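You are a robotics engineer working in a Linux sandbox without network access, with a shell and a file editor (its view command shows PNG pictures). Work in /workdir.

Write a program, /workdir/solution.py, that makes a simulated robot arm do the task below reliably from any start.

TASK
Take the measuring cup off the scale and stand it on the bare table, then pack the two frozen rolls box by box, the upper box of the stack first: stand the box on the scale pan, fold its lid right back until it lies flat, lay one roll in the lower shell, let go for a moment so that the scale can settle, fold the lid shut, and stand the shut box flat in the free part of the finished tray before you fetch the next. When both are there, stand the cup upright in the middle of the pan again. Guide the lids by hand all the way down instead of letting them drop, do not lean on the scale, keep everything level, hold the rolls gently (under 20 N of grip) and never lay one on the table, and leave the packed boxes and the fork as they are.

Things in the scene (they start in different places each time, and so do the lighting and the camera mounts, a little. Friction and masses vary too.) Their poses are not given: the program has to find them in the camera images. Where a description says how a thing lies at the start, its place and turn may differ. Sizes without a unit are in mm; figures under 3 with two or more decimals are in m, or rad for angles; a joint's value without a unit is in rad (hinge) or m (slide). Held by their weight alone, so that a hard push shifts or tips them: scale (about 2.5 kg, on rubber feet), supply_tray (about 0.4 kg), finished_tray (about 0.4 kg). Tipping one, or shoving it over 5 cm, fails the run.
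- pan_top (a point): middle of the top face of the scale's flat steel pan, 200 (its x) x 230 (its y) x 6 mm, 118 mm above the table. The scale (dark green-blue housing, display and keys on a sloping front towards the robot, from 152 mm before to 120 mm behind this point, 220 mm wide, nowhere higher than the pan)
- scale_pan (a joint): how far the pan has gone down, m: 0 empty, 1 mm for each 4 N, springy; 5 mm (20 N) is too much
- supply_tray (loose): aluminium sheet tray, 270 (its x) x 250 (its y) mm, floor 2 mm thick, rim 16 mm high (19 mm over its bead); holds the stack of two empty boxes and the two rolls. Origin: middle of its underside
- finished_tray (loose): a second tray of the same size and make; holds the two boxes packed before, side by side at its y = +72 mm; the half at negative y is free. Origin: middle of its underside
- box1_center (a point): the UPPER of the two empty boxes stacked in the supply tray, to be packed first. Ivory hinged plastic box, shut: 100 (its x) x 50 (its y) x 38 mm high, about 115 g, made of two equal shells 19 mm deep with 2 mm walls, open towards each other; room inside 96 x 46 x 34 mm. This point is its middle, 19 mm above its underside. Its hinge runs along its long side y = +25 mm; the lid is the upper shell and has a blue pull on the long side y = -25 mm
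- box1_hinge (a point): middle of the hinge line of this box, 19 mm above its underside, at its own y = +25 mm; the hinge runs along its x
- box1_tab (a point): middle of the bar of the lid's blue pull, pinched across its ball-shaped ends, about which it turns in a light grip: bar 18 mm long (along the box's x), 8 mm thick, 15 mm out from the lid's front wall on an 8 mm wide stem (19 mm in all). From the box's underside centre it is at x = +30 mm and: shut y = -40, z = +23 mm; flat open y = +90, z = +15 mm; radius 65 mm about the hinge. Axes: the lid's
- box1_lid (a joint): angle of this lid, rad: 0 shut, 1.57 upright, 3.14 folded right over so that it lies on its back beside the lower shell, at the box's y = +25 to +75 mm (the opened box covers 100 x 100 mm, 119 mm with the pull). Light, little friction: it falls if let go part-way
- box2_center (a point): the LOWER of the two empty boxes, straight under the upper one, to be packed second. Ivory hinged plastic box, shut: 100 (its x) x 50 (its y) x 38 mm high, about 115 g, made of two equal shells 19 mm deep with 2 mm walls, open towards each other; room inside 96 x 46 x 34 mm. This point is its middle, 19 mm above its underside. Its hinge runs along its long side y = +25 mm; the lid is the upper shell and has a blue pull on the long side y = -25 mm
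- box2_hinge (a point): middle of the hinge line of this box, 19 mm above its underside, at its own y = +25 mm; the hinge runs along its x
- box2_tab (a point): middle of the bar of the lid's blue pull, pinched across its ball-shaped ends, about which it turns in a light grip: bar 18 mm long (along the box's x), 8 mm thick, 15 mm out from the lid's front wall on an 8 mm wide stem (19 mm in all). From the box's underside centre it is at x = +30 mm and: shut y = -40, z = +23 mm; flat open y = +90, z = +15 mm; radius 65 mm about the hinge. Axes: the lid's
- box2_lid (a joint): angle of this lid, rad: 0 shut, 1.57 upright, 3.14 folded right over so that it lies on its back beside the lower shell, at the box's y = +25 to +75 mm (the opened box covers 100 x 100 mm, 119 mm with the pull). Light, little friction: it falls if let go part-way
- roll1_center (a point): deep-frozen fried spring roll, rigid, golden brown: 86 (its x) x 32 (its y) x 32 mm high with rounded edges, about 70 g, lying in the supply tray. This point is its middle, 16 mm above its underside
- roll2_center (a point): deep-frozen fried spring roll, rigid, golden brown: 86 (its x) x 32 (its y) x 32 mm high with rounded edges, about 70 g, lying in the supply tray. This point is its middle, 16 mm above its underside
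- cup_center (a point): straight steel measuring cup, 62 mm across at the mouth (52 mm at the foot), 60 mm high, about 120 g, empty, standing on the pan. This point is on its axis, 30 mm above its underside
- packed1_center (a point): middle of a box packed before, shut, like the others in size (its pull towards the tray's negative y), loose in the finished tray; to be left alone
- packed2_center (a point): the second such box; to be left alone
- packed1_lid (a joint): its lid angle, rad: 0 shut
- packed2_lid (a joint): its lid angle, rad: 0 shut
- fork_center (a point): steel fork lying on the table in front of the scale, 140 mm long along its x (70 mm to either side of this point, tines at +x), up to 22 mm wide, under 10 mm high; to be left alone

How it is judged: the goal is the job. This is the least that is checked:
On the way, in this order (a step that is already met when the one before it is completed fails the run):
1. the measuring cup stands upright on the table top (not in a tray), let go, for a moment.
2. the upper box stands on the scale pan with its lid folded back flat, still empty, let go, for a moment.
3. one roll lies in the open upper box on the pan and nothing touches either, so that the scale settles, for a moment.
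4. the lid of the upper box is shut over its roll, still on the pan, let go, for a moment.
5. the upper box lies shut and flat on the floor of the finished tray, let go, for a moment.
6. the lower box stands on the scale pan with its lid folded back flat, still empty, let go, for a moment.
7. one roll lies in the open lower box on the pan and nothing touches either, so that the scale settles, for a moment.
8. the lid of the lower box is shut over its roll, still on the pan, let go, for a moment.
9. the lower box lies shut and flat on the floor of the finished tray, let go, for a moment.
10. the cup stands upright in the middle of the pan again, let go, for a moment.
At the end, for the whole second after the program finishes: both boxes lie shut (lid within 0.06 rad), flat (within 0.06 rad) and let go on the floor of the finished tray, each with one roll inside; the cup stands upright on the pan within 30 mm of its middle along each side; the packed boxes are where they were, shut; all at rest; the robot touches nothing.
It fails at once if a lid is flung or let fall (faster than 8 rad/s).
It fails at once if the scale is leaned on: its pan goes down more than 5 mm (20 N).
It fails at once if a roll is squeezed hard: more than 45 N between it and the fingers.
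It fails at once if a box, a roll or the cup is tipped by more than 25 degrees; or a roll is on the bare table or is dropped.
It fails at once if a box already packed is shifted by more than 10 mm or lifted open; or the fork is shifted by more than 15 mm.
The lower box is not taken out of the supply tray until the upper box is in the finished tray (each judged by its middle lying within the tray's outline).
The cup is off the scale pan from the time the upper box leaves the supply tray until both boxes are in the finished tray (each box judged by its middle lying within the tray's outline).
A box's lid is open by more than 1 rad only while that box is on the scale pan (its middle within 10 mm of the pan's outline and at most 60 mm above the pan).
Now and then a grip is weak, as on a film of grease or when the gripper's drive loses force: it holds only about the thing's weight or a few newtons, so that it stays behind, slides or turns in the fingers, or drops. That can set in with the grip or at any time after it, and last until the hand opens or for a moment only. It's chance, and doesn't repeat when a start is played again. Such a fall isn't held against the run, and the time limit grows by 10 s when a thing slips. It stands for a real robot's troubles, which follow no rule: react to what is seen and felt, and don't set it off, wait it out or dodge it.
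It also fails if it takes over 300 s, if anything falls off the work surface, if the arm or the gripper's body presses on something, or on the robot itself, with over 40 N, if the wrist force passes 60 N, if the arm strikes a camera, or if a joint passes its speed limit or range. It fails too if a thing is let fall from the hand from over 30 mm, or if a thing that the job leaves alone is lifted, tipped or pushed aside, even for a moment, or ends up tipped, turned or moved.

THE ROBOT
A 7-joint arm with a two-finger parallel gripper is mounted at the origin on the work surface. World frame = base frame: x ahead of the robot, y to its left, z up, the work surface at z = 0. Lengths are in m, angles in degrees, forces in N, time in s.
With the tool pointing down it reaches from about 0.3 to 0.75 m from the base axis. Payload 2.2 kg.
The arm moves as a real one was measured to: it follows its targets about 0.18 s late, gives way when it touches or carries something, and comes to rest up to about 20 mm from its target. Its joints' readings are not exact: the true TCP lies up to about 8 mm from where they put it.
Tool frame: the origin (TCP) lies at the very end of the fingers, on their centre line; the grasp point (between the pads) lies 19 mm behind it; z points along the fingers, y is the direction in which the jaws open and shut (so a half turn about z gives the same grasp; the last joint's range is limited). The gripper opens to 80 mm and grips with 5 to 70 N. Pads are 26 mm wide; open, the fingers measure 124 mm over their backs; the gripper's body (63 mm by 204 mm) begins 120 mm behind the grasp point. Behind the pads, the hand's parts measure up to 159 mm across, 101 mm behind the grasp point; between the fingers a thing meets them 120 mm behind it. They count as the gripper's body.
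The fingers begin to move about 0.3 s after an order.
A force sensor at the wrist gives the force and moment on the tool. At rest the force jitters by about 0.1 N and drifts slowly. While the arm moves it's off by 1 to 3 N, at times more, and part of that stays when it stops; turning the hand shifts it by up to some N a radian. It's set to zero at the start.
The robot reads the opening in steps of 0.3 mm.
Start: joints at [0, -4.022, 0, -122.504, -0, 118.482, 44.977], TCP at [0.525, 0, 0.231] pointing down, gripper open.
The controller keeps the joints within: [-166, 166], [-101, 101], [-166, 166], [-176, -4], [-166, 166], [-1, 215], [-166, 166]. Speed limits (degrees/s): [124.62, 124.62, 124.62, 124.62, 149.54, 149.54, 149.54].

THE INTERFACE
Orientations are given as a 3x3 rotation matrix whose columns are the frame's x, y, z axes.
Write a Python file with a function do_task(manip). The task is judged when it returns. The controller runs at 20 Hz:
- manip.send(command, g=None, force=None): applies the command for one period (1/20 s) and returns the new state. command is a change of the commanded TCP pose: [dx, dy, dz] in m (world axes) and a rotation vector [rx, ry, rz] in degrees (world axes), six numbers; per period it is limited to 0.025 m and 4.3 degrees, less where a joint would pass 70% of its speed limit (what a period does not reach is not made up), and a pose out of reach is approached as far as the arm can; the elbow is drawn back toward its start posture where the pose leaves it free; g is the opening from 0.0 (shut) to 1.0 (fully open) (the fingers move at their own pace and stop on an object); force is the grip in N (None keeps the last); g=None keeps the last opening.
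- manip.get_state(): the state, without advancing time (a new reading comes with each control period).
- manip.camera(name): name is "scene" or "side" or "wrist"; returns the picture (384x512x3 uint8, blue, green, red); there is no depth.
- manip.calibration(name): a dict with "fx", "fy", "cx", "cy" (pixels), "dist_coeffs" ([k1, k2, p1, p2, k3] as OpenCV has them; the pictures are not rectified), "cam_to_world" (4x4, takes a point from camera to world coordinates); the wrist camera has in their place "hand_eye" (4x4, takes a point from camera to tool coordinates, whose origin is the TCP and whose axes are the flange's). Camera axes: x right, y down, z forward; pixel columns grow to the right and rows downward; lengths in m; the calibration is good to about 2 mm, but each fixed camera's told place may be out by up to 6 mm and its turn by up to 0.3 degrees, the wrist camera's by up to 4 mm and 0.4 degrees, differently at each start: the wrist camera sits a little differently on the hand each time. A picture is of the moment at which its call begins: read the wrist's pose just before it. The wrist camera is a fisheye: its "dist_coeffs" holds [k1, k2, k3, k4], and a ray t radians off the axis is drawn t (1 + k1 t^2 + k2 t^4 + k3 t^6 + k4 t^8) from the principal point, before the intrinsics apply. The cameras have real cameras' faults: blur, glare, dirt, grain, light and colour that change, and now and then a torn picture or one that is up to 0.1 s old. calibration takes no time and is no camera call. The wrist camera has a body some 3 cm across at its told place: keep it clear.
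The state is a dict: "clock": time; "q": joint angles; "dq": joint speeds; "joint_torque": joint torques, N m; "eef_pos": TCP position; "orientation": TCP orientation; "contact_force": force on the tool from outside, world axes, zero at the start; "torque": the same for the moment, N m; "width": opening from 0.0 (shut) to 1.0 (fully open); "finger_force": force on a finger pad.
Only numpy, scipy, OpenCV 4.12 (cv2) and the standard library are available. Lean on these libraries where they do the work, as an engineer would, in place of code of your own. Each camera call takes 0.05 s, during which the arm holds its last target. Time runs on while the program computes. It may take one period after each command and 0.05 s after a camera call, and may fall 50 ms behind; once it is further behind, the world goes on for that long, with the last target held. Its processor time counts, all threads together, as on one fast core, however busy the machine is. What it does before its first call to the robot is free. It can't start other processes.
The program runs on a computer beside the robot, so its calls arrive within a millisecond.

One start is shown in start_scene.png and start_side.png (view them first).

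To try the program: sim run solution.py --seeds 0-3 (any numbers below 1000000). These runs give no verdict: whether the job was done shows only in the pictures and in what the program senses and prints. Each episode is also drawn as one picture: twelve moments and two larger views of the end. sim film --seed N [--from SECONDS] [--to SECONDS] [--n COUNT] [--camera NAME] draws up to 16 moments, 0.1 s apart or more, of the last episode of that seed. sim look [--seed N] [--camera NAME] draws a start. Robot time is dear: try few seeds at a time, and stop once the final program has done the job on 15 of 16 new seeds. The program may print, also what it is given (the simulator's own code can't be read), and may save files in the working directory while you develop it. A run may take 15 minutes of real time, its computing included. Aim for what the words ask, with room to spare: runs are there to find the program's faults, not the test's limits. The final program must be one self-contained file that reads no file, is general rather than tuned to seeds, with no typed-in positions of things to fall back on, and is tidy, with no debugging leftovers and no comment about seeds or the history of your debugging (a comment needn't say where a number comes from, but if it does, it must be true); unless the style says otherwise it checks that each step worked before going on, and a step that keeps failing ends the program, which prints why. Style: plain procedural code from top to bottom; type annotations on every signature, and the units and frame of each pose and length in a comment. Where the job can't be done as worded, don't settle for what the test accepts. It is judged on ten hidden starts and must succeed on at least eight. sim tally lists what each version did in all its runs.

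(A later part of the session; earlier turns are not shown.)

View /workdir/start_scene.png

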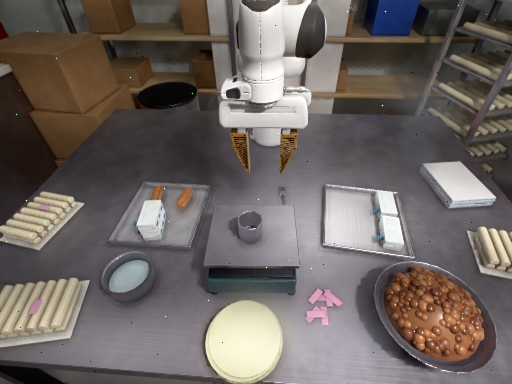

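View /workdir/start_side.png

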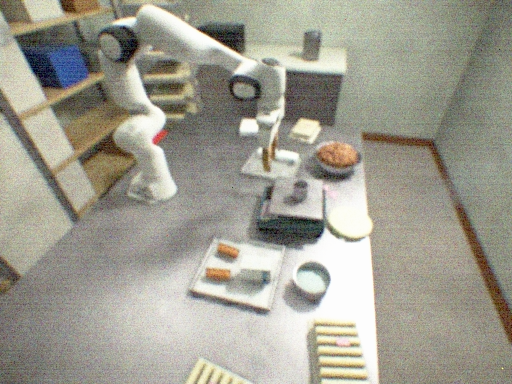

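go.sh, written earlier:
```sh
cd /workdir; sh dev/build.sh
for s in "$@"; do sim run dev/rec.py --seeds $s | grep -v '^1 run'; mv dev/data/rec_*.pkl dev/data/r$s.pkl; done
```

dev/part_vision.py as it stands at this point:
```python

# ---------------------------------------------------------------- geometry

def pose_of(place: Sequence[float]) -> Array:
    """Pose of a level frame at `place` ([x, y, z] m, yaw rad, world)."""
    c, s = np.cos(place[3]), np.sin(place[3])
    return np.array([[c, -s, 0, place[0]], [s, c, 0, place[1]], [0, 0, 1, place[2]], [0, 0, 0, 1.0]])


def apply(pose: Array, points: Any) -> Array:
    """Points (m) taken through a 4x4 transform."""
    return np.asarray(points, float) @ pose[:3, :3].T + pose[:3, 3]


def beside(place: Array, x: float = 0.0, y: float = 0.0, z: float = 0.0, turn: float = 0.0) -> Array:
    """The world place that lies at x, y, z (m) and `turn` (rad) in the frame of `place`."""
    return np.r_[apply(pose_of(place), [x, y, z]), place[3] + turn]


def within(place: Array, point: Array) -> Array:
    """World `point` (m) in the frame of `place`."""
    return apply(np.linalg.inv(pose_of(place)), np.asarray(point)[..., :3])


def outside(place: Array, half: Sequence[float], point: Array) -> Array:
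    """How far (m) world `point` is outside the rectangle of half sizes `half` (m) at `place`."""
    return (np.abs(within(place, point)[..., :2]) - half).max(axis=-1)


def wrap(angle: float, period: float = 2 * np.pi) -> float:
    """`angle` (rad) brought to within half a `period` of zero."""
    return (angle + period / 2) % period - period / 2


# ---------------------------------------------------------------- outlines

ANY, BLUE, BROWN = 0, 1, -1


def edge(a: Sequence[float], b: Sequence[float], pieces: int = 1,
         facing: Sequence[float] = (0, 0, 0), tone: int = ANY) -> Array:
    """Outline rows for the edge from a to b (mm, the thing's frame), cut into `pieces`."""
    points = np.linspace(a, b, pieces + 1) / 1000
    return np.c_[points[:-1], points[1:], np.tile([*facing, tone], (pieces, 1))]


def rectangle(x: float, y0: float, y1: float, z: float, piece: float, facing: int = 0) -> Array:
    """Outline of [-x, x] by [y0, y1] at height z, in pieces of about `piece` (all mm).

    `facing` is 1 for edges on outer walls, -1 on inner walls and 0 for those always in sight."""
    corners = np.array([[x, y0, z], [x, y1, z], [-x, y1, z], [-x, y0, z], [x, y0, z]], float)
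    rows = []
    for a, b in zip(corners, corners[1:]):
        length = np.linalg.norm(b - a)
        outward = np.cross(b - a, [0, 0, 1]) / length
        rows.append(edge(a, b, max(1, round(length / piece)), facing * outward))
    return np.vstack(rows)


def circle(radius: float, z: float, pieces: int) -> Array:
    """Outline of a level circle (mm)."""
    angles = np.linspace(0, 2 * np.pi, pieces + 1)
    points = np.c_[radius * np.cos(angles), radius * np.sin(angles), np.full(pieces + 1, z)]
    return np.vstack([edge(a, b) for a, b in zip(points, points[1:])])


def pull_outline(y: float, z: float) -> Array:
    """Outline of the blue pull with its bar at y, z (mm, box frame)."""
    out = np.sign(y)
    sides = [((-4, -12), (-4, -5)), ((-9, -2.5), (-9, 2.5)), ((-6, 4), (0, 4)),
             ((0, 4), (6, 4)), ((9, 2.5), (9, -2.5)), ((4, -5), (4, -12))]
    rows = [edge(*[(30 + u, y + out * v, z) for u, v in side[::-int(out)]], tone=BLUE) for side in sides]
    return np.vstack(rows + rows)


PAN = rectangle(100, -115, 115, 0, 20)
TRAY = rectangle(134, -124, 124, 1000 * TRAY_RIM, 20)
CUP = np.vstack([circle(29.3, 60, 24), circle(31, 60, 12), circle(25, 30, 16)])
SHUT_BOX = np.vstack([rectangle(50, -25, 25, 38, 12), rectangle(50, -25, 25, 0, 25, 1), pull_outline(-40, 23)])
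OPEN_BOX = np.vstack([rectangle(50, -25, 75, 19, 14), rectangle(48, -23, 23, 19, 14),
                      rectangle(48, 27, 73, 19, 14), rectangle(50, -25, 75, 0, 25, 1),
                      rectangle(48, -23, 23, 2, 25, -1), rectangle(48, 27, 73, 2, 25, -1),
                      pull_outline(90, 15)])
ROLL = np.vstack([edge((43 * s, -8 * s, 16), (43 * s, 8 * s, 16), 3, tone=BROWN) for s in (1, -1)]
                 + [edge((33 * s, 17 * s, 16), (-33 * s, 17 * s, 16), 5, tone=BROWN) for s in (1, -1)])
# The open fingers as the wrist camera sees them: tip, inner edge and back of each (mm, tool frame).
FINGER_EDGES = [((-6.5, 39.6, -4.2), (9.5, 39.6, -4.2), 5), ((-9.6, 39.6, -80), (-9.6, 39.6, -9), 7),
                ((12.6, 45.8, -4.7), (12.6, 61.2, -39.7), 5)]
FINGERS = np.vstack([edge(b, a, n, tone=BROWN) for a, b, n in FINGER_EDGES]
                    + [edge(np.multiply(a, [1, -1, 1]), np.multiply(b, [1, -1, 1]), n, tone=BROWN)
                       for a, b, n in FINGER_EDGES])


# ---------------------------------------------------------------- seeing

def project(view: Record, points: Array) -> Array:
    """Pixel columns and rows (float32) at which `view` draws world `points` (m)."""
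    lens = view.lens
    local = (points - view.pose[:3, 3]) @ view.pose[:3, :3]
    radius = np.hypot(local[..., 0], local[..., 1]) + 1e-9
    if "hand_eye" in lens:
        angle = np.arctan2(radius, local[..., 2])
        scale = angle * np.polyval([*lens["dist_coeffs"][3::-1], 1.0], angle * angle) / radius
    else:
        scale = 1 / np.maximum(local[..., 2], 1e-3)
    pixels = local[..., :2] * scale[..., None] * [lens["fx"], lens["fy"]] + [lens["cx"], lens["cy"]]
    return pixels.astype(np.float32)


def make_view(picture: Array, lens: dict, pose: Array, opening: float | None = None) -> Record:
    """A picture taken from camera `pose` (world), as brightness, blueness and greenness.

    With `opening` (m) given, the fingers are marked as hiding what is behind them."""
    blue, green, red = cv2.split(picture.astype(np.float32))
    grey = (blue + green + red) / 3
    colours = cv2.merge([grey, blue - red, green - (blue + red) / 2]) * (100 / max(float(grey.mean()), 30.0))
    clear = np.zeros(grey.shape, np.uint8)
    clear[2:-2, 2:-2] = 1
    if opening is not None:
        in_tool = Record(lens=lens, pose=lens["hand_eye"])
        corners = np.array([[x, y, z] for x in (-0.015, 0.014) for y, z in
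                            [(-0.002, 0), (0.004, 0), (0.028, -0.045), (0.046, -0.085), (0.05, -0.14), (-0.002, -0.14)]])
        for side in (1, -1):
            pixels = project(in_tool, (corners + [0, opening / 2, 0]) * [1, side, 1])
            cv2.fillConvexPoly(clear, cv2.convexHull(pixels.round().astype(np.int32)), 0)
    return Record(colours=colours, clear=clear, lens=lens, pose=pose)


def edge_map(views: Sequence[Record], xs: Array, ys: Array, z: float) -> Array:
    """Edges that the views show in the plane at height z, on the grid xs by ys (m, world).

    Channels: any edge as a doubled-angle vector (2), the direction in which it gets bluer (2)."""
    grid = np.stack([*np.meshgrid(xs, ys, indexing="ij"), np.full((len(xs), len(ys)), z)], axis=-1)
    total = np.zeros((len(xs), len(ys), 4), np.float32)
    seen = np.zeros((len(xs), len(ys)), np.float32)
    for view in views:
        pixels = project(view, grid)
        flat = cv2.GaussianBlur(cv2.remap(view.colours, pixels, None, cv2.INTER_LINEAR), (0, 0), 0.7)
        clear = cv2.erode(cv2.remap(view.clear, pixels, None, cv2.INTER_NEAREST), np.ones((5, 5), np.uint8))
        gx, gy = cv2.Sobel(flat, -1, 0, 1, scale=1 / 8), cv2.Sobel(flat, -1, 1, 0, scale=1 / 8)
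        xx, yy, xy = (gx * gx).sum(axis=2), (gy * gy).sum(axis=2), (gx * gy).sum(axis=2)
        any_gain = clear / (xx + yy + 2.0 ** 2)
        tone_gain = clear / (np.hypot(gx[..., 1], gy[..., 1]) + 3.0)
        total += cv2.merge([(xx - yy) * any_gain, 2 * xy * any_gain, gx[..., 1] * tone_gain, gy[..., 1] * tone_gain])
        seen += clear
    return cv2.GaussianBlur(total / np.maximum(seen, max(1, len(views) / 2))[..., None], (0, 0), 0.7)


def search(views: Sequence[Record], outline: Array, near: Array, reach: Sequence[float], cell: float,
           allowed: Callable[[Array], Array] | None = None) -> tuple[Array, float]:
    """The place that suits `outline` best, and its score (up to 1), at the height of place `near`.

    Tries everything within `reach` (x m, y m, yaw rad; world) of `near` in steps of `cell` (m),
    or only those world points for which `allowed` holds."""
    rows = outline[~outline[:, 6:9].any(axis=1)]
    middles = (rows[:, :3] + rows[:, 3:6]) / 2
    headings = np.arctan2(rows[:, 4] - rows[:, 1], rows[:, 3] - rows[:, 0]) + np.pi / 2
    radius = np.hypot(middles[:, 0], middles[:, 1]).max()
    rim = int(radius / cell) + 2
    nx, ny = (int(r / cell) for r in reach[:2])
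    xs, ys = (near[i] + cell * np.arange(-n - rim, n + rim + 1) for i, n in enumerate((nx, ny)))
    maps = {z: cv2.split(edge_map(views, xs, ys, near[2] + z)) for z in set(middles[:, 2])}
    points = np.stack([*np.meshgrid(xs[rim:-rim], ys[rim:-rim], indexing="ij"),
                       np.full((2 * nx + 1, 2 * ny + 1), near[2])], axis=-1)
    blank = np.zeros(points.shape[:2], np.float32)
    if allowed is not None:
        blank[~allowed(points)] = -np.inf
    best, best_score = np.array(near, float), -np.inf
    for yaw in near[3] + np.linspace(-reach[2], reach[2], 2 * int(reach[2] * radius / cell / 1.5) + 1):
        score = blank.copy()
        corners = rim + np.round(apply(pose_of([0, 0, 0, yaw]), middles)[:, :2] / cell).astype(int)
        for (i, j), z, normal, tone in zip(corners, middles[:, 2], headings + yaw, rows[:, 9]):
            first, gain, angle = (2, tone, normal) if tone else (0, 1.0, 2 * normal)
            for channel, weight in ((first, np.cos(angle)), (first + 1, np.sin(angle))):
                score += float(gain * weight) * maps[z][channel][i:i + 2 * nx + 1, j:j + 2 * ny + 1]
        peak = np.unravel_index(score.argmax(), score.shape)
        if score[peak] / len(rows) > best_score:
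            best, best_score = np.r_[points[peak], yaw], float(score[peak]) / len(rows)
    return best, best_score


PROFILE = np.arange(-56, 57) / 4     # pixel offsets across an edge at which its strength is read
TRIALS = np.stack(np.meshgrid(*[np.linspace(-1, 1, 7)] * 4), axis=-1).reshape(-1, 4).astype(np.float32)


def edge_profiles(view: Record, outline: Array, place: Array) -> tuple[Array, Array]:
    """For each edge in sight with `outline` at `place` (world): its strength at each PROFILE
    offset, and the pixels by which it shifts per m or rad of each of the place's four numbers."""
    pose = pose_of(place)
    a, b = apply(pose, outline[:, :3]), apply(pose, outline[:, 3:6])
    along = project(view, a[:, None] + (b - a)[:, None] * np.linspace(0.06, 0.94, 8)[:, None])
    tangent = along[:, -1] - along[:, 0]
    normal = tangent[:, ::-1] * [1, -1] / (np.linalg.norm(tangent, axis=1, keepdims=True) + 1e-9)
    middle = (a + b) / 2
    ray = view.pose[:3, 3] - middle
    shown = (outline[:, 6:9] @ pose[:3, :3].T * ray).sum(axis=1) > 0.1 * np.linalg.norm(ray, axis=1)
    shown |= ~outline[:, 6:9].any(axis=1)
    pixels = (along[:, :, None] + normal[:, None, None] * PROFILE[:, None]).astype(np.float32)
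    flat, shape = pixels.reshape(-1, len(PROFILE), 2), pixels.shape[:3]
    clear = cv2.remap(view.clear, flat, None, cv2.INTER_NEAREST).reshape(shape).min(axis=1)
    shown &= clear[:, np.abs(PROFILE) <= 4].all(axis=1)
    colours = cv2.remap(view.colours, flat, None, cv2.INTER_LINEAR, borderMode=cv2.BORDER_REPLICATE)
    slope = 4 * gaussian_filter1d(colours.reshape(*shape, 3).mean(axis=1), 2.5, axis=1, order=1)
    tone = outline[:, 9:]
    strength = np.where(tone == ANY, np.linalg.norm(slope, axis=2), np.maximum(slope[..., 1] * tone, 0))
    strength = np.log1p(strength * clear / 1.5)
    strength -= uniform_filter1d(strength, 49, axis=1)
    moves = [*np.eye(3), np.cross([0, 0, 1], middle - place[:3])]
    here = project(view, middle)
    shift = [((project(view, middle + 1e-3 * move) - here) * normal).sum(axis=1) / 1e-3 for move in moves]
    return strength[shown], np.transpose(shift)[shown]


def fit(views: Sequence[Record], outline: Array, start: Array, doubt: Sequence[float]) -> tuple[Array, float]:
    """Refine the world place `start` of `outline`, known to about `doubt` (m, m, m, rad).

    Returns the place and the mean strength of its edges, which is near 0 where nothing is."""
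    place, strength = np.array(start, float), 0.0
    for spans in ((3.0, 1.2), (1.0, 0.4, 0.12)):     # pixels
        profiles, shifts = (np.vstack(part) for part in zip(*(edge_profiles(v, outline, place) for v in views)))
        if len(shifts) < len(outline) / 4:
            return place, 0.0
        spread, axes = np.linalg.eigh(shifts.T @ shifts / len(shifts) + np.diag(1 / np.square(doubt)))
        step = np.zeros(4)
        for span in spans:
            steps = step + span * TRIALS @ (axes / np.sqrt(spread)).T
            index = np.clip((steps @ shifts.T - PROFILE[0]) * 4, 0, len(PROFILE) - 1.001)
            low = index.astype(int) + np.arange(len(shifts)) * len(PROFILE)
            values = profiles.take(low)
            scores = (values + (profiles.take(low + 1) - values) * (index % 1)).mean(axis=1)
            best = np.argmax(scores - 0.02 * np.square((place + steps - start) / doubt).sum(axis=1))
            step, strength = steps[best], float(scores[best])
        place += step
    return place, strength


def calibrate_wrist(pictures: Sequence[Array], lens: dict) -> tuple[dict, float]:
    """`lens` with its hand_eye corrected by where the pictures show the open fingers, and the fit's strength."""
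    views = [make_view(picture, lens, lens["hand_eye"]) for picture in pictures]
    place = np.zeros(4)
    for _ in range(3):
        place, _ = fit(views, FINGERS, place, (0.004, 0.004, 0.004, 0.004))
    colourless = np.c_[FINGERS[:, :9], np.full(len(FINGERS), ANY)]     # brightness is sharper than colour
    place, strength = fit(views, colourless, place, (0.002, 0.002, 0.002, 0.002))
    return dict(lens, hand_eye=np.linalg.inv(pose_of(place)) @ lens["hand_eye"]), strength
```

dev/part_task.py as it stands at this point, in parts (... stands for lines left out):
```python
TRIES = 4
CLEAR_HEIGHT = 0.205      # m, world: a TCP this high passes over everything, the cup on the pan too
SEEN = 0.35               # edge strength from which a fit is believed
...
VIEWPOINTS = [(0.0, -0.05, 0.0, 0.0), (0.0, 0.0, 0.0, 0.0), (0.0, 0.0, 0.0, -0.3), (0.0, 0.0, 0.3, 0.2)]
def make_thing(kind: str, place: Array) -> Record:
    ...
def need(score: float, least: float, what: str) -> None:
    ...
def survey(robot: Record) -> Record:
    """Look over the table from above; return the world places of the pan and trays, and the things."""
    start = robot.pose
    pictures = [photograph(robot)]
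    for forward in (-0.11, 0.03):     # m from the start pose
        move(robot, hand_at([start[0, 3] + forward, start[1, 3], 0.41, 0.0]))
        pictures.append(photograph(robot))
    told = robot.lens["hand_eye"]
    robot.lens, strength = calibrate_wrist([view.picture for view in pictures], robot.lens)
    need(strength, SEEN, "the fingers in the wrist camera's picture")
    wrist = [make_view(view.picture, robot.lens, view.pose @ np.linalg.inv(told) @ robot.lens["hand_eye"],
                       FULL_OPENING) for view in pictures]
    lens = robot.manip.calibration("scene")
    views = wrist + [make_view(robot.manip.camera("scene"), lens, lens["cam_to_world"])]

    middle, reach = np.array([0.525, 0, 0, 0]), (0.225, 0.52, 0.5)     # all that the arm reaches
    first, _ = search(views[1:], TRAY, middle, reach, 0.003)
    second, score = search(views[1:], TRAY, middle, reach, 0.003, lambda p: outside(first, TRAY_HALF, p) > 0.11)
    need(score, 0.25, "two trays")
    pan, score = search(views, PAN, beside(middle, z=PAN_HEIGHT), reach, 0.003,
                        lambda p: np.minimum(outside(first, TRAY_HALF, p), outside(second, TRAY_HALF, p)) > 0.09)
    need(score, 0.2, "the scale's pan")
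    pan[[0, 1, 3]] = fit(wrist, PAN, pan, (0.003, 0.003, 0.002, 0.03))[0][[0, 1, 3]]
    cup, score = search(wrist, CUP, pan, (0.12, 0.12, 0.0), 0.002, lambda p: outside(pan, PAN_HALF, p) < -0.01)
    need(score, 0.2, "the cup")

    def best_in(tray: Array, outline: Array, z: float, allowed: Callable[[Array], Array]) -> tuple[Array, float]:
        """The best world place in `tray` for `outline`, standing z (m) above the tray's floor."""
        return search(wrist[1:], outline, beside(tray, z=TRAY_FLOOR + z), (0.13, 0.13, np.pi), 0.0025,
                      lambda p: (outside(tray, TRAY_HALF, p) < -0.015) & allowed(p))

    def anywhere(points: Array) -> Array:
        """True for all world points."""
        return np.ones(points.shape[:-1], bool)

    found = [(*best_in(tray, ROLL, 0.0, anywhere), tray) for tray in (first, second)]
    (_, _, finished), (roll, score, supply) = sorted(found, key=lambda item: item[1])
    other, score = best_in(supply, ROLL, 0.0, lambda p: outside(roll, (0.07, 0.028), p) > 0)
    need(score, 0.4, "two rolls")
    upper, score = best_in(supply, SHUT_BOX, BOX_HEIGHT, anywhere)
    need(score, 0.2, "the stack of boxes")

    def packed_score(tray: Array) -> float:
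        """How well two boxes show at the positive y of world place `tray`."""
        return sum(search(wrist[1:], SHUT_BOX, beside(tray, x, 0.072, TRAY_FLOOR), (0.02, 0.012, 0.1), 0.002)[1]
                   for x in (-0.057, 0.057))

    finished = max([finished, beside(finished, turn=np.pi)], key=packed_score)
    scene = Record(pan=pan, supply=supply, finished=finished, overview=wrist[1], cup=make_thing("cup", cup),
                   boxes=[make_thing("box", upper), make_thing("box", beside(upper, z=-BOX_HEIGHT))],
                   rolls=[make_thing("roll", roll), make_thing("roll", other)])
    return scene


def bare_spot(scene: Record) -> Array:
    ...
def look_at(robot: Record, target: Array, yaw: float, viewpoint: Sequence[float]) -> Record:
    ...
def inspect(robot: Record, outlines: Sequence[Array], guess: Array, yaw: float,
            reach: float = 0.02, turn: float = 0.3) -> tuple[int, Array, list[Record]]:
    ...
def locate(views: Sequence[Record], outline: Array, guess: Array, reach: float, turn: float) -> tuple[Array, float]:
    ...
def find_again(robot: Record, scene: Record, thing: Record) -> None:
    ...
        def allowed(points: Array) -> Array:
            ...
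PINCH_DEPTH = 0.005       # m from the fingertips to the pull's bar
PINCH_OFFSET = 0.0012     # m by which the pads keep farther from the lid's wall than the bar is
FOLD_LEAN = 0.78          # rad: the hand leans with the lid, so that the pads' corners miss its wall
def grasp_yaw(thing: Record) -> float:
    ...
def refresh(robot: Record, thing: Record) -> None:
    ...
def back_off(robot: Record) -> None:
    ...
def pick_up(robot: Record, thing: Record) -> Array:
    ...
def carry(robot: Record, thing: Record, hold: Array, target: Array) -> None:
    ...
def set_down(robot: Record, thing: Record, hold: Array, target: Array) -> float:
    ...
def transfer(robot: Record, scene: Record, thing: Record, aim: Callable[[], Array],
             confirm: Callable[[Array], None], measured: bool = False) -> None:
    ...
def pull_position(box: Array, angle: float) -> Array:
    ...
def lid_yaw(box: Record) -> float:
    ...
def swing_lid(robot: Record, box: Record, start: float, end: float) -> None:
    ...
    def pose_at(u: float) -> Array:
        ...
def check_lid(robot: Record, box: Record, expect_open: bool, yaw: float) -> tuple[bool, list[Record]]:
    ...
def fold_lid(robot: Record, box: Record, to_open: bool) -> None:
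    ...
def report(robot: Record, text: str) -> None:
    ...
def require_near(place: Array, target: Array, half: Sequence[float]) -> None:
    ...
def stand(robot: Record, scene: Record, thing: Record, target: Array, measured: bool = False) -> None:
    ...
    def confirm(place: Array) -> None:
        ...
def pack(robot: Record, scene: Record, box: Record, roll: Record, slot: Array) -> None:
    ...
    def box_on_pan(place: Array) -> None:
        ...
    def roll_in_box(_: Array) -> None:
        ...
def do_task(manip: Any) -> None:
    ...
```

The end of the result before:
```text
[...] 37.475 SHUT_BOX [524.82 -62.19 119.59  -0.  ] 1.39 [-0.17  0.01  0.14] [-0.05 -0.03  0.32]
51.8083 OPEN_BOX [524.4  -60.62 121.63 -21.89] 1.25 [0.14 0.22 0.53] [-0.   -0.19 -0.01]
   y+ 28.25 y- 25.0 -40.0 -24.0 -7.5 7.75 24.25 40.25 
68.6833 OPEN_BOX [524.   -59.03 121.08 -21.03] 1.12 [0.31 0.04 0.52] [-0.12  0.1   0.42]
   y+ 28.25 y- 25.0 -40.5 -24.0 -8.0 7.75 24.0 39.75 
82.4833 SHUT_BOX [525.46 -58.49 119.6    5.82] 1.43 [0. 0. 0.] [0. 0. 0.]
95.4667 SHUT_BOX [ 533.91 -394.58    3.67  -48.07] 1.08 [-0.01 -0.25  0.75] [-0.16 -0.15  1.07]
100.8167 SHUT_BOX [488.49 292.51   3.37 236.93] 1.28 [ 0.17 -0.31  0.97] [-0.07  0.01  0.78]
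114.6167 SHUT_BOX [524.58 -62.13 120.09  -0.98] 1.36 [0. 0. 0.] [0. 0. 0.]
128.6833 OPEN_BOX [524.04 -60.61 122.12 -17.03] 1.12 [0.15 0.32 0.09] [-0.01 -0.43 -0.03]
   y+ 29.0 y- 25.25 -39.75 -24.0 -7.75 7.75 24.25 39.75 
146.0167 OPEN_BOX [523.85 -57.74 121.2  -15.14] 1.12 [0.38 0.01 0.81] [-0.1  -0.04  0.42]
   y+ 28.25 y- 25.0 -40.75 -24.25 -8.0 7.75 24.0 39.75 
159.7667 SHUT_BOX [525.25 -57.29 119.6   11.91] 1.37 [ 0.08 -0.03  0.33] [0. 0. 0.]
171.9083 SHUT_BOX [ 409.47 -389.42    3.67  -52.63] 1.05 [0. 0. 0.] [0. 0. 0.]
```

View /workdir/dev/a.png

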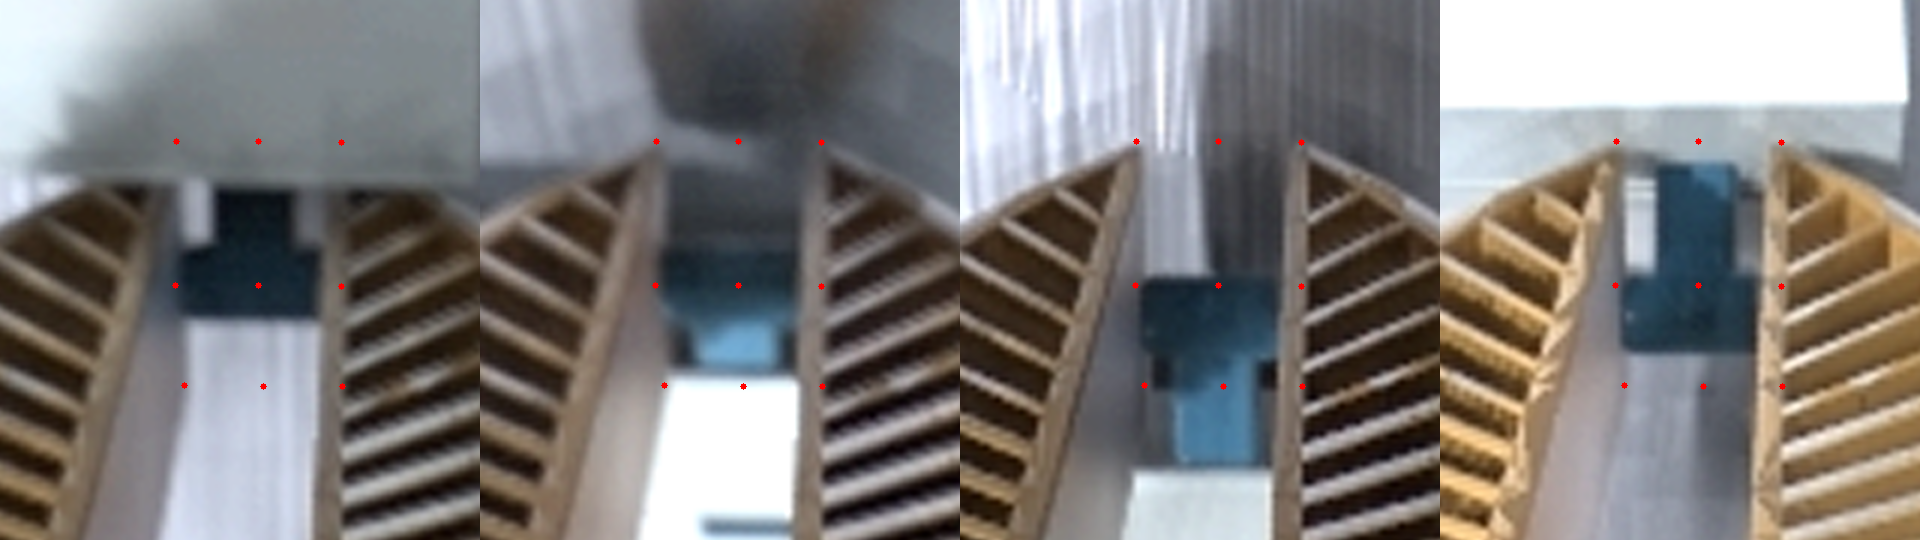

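```bash
cd /workdir; python3 - <<'E'
s=open('dev/part_vision.py').read()
a=s.index('OPEN_BOX =');b=s.index('ROLL =')
s=s[:a]+'''KNUCKLES = np.vstack([edge((x + u0, y0, 19), (x + u1, y1, 19), tone=BLUE) for x in (-32, 0, 32)     # of the hinge
                      for u0, y0, u1, y1 in [(-7, 25, 7, 25), (8, 25.6, 8, 27.6), (7, 28.3, -7, 28.3), (-8, 27.6, -8, 25.6)]])
OPEN_BOX = np.vstack([rectangle(50, -25, 75, 19, 14), rectangle(50, -25, 75, 0, 25, 1), KNUCKLES, pull_outline(90, 15)])
'''+s[b:]
a=s.index('FINGER_EDGES =');b=s.index('FINGERS =')
s=s[:a]+'''FINGER_EDGES = [((-7.3, 39.6, -4.2), (8.7, 39.6, -4.2), 5), ((-10.4, 39.6, -80), (-10.4, 39.6, -9), 7),
                ((11.8, 45.8, -4.7), (11.8, 61.2, -39.7), 5)]
'''+s[b:]
open('dev/part_vision.py','w').write(s)
s=open('dev/part_task.py').read()
s=s.replace("                photograph(robot)\n","").replace("    photograph(robot)\n    bar_to","    bar_to").replace("    photograph(robot)\n    release","    release")
open('dev/part_task.py','w').write(s)
E
cat >> dev/show.py <<'E'
if mode=='sum':
    L=R['log'];run=None
    for s in L:
        if s['held']:
            if run is None:run=[]
            run.append(s)
        elif run:
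            ff=np.array([x['ff'] for x in run]);w=np.array([x['w'] for x in run])*1e3
            if ff.min()<.8*ff.max() or np.ptp(w)>1 or ff.max()<4.5 or (w[0]>25 and ff.max()<11):print('  grip odd %.1f-%.1f'%(run[0]['t'],run[-1]['t']),'ff',ff.min().round(1),ff.max().round(1),'w',w.min().round(1),w.max().round(1),'n low',(ff<.8*ff.max()).sum(),'first',[round(x['t'],1) for x in run if x['ff']<.8*ff.max()][:1])
            run=None
    print('  ',' '.join(f"{nm[:2]}{st:.2f}" +(f"({S.within(g,p)[0]*1e3:.1f},{S.within(g,p)[1]*1e3:.1f})" if st>.5 else '')+('*' if len(vs)>2 else '') for nm,vs,g,p,st,ar in R['calls']))
E
sed -i 's/mv dev\/data\/rec_\*.pkl dev\/data\/r$s.pkl;/mv dev\/data\/rec_*.pkl dev\/data\/r$s.pkl; python3 dev\/show.py $s sum;/' dev/go.sh; sh dev/go.sh 0 8 11
```

```text
seed 0: ran (183.66 s, 1.01 s of it while the program computed)
  peaks (forces smoothed over 0.04 s; joint_speed as a share of its limit): {'wrist_N': 3.12, 'joint_speed': 0.65}
  printed:
      16.6 s  early -0.6
      19.4 s  cup on the table
      33.5 s  early -0.1
      37.0 s  box on the pan
      44.9 s  lid touch True early -0.8
      50.1 s  lid open
      63.2 s  early -0.2
      66.5 s  roll in the box
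      75.1 s  lid touch True early -1.3
      80.0 s  lid shut
      89.0 s  early 0.4
      91.9 s  box in the finished tray
     106.0 s  early -0.3
     109.6 s  box on the pan
     117.2 s  lid touch True early -0.1
     122.5 s  lid open
     135.5 s  early -0.4
     138.8 s  roll in the box
     147.4 s  lid touch True early -1.3
     152.6 s  lid shut
     161.4 s  early 2.5
     164.3 s  box in the finished tray
     179.5 s  early 0.4
     182.2 s  cup back on the pan: done
seed 0 drawn, picture: /workdir/pics/film_15_0.png
   CU0.73(-1.2,0.2) CU0.81(0.2,0.2) SH0.68(-2.9,-2.0) SH1.04(-0.4,0.1) OP0.28 OP1.31(0.2,2.8) SH0.56(4.2,2.1) RO0.68(0.2,2.2) OP1.03(-1.1,-0.0) SH0.43 RO0.84(-0.0,-1.3) SH1.09(1.9,0.2) OP0.27 SH0.86(1.6,-0.3) SH0.82(-2.8,-0.9) SH1.08(-0.8,0.1) OP0.29 OP1.17(-0.5,3.2) SH0.50 RO0.72(-0.0,0.9) OP1.00(-1.1,0.0) SH0.43 RO0.85(-0.7,-1.5) SH1.11(1.9,-0.1) OP0.32 SH0.81(0.9,0.3) CU0.83(-0.1,0.3) CU0.70(3.7,0.9)
seed 8: ran (185.7 s, 0.9 s of it while the program computed)
  peaks (forces smoothed over 0.04 s; joint_speed as a share of its limit): {'wrist_N': 3.07, 'joint_speed': 0.64}
  printed:
      16.9 s  early -1.4
      19.8 s  cup on the table
      32.9 s  early -0.2
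      36.5 s  box on the pan
      44.4 s  lid touch True early 0.2
      49.4 s  lid open
      62.2 s  early -0.0
      65.6 s  roll in the box
      73.8 s  lid touch True early -1.1
      78.9 s  lid shut
      88.0 s  early 0.5
      90.7 s  box in the finished tray
     106.1 s  early -0.3
     109.7 s  box on the pan
     117.4 s  lid touch True early 0.1
     122.4 s  lid open
     135.7 s  early -0.3
     139.0 s  roll in the box
     147.4 s  lid touch True early -1.1
     152.4 s  lid shut
     161.9 s  early -0.0
     164.7 s  box in the finished tray
     181.6 s  early 1.0
     184.2 s  cup back on the pan: done
seed 8 drawn, picture: /workdir/pics/film_16_8.png
   CU0.67(-1.5,-0.3) CU0.51(-1.0,0.7) SH0.94(-0.2,0.2) SH1.47(1.9,0.6) OP0.27 OP1.23(-0.0,2.2) SH0.50 RO0.87(0.8,1.0) OP1.10(0.5,-0.0) SH0.46 RO0.72(-0.2,-0.7) SH1.41(-0.3,-0.5) OP0.26 SH1.04(0.7,-0.3) SH1.14(-0.4,-0.4) SH1.46(1.5,1.4) OP0.26 OP1.24(-0.2,2.4) SH0.49 RO0.90(1.2,-1.2) OP1.10(0.5,0.4) SH0.45 RO0.74(0.2,-0.1) SH1.41(-0.7,-0.3) OP0.26 SH1.05(1.1,0.1) CU0.44 CU0.66(-0.6,-0.1)
seed 11: ran (186.76 s, 1.06 s of it while the program computed)
  peaks (forces smoothed over 0.04 s; joint_speed as a share of its limit): {'wrist_N': 3.19, 'joint_speed': 0.63}
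  printed:
      16.4 s  early -0.1
      19.3 s  cup on the table
      32.6 s  early -1.2
      36.2 s  box on the pan
      44.2 s  lid touch True early -0.7
      49.3 s  lid open
      63.5 s  early -0.9
      66.8 s  roll in the box
      74.9 s  lid touch True early -1.0
      80.0 s  lid shut
      88.9 s  early 0.9
      91.7 s  box in the finished tray
     107.8 s  early -0.9
     111.4 s  box on the pan
     119.2 s  lid touch True early -0.7
     124.3 s  lid open
     139.8 s  early -1.3
     143.2 s  roll in the box
     151.2 s  lid touch True early -0.7
     156.3 s  lid shut
     165.3 s  early 0.4
     168.1 s  box in the finished tray
     182.6 s  early 0.2
     185.3 s  cup back on the pan: done
seed 11 drawn, picture: /workdir/pics/film_17_11.png
   CU0.63(-1.2,1.0) CU0.64(1.2,-1.2) SH0.84(1.9,3.0) SH1.34(1.9,0.9) OP0.25 OP1.17(-0.4,1.9) SH0.34 RO0.72(0.4,1.2) OP1.06(0.4,0.5) SH0.43 RO0.63(0.6,-0.1) SH1.37(0.5,0.0) OP0.25 SH1.14(0.0,-0.8) SH1.05(2.2,1.0) SH1.33(1.4,0.9) OP0.24 OP1.13(-0.4,1.7) SH0.47 RO0.76(-1.4,-1.4) OP1.07(0.7,0.3) SH0.43 RO0.68(0.2,-0.5) SH1.35(0.3,0.1) OP0.23 SH1.10(1.2,-0.2) CU0.65(0.1,-0.2) CU0.69(0.3,0.8)
```

```bash
cd /workdir; python3 dev/show.py 0 fits 0 95 >/dev/null; sim film --seed 0 --from 38 --to 47 --n 12
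```

View /workdir/pics/film_15_0.png

View /workdir/dev/b.png

```text
picture: /workdir/pics/part_0_0.png
```

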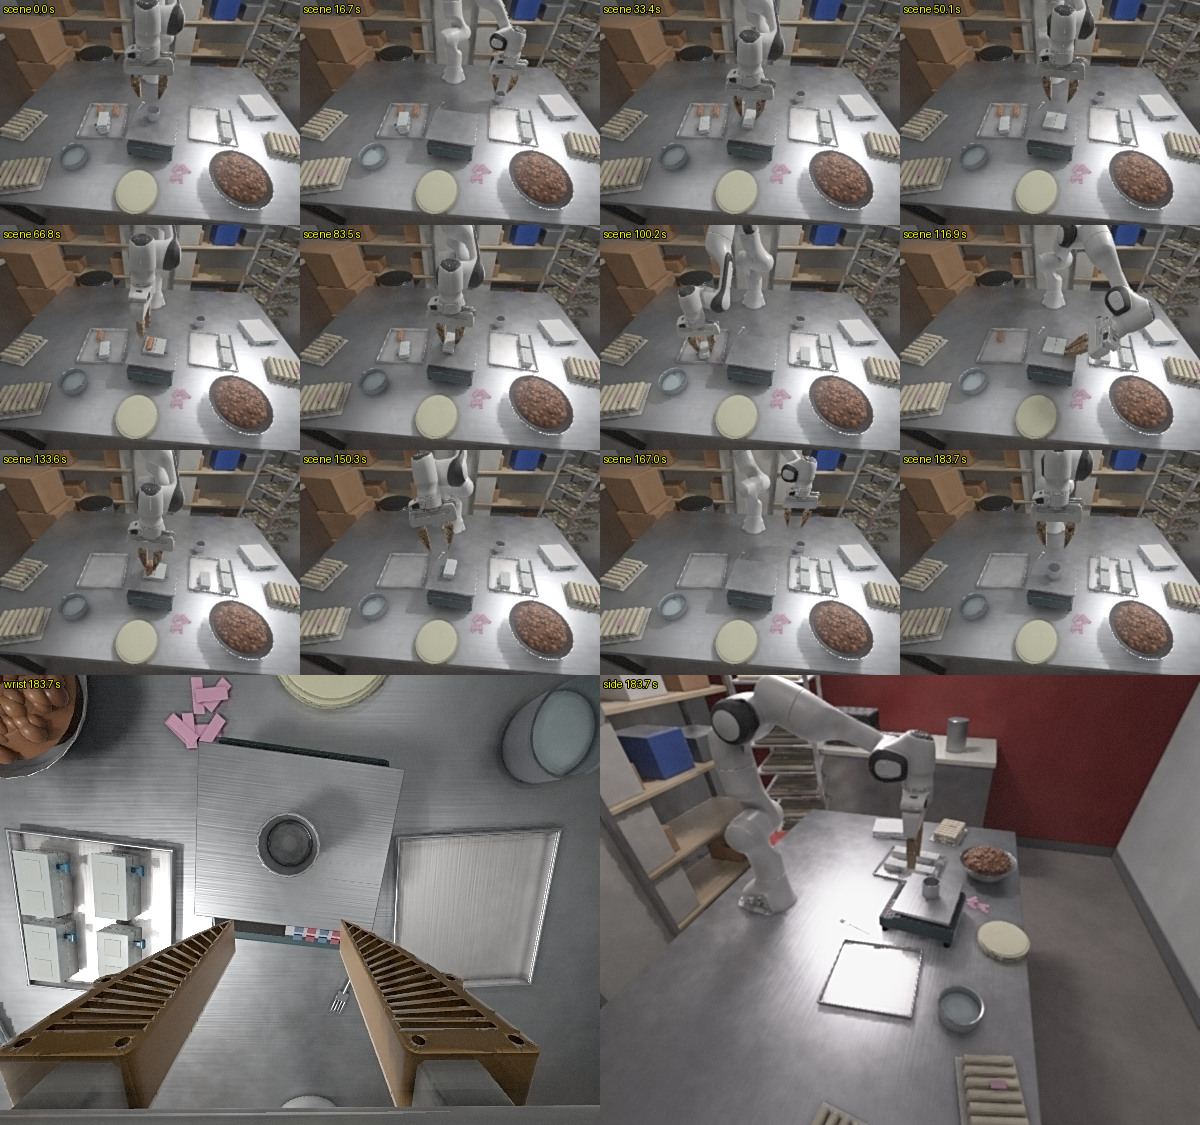

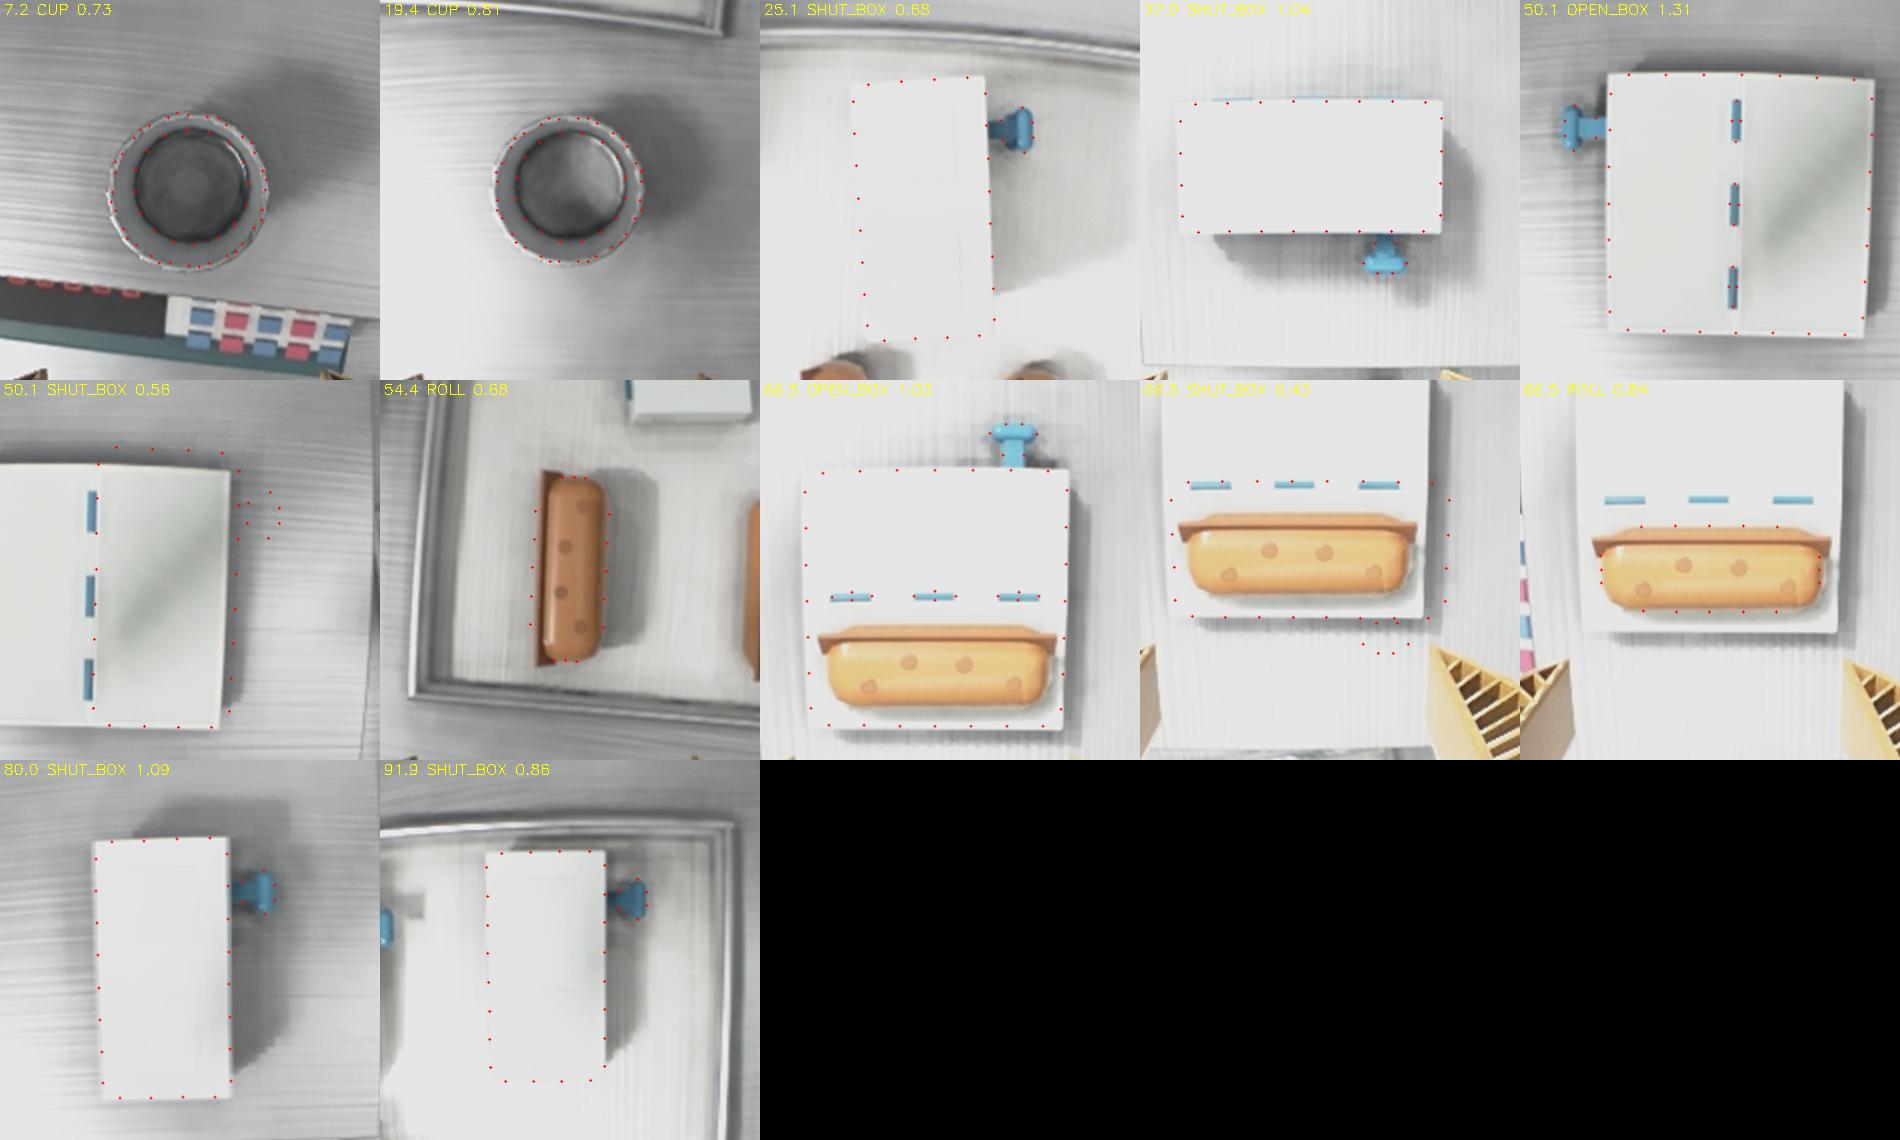

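View /workdir/pics/part_0_0.png

```bash
cd /workdir; python3 dev/show.py 0 plot 55 82
```

View /workdir/dev/a.png

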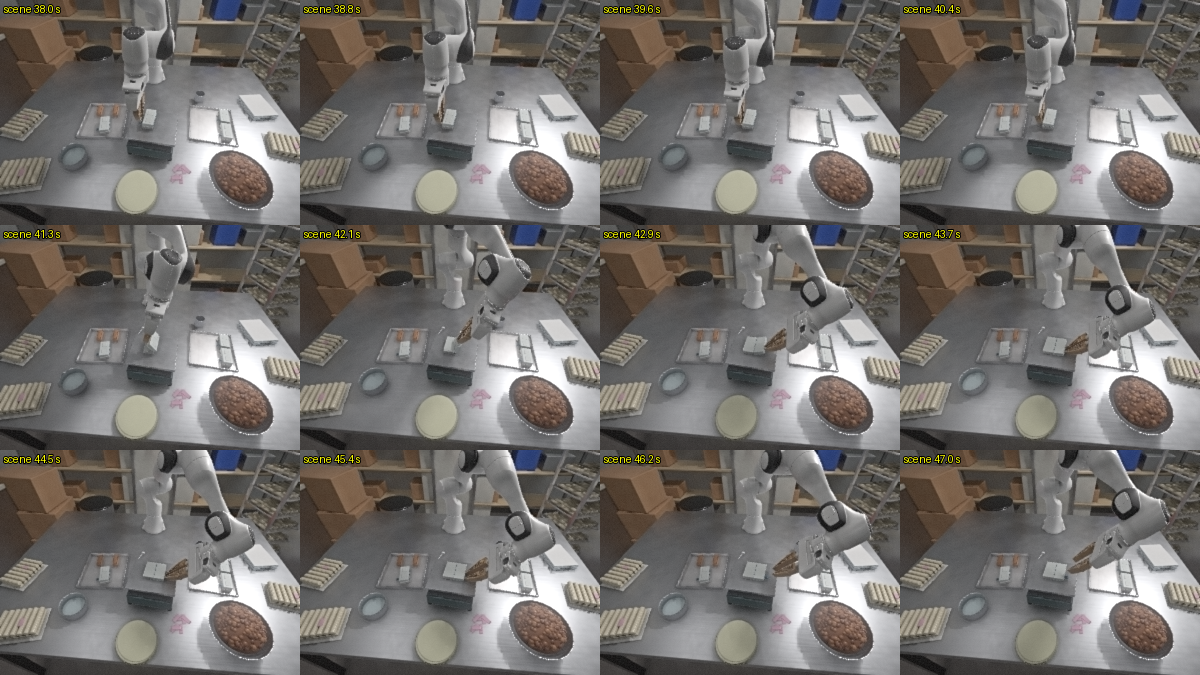

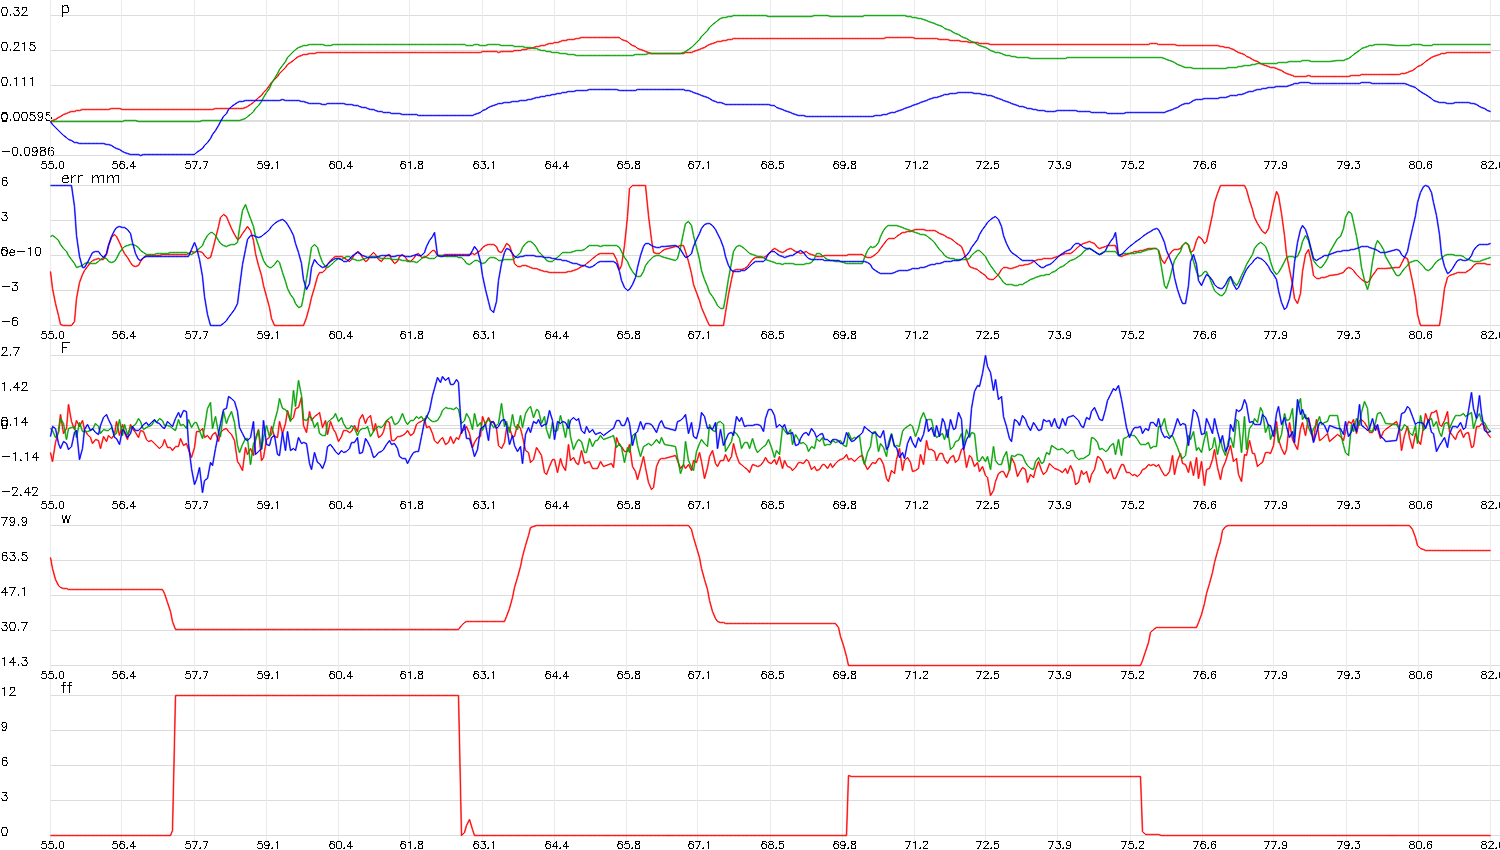

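```bash
cd /workdir; cat > dev/a9.py <<'E'
import sys
for sd in ('20','0','8','11'):
    sys.argv=['',sd,'none'];exec(open('dev/show.py').read());out=[]
    for nm,vs,g,p,st,ar in R['calls']:
        if nm=='SHUT_BOX' and st>.7 and p[2]>.1:
            vv=[V(i) for i in vs];b,_=S.fit(vv,S.SHUT_BOX,p,(.003,.003,.003,.04));q,s=S.fit(vv,S.pull_outline(-40,23),b,(.003,.003,.006,1e-4));out.append(((q[2]-p[2])*1e3,(b[2]-p[2])*1e3,s))
    print(sd,np.array(out).tolist().__repr__()[:0],np.array(out).T)
    q=np.array([s['q'] for s in R['log']]);print(q.min(0),q.max(0))
E
python3 dev/a9.py; sim tally
```

```text
20  [[2.9 1.4 2.9 1.6]
 [1.6 1.6 2.1 1.6]
 [1.  1.  1.  1. ]]
[ -60.8  -56.5  -20.8 -166.3  -43.7   91.4  -90.2] [ 42.3  35.6  45.5 -91.7  37.3 156.8  83.1]
0  [[2.8 0.5 2.8 3.3]
 [4.7 2.7 4.7 3.7]
 [1.  0.9 1.  0.9]]
[ -33.9  -47.7  -50.  -164.   -33.5   86.7  -82.7] [ 55.8  40.2  21.7 -73.9  43.5 154.8 102.6]
8  [[2.  0.5 2.8 0.4]
 [2.  1.6 2.2 1.6]
 [1.1 1.  1.  1. ]]
[ -54.4  -81.2  -20.9 -172.7  -38.1   89.8  -80.8] [ 41.3  37.8  56.1 -79.7  49.7 156.9 105.4]
11  [[3.5 1.3 2.8 1.1]
 [2.7 1.6 2.  1.6]
 [0.9 1.  0.9 1. ]]
[ -57.4  -30.2  -23.2 -149.2  -45.    91.4  -91. ] [ 46.4  40.3  32.2 -88.2  36.  149.2 110.6]
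version 1, dev/p0.py: 1 runs, on seeds 0; peak wrist force 0 N, highest fall 0 mm, largest shift of a thing to be left alone 0 mm
version 2, dev/p1.py: 1 runs, on seeds 0; peak wrist force 1 N, highest fall 0 mm, largest shift of a thing to be left alone 0 mm
version 3, dev/p2.py: 8 runs, on seeds 1-2,5,8,11,20,22,29; peak wrist force 1 N, highest fall 0 mm, largest shift of a thing to be left alone 0 mm
version 4, dev/p3.py: 2 runs, on seeds 1,20; peak wrist force 7 N, highest fall 0 mm, largest shift of a thing to be left alone 0 mm
version 5, dev/rec.py: 1 runs, on seeds 20; peak wrist force 2 N, highest fall 0 mm, largest shift of a thing to be left alone 0 mm
version 6, dev/rec.py: 1 runs, on seeds 20; peak wrist force 3 N, highest fall 2 mm, largest shift of a thing to be left alone 0 mm
version 7, dev/rec.py: 3 runs, on seeds 0,8,11; peak wrist force 3 N, highest fall 2 mm, largest shift of a thing to be left alone 0 mm
The program as it stands hasn't run.
```

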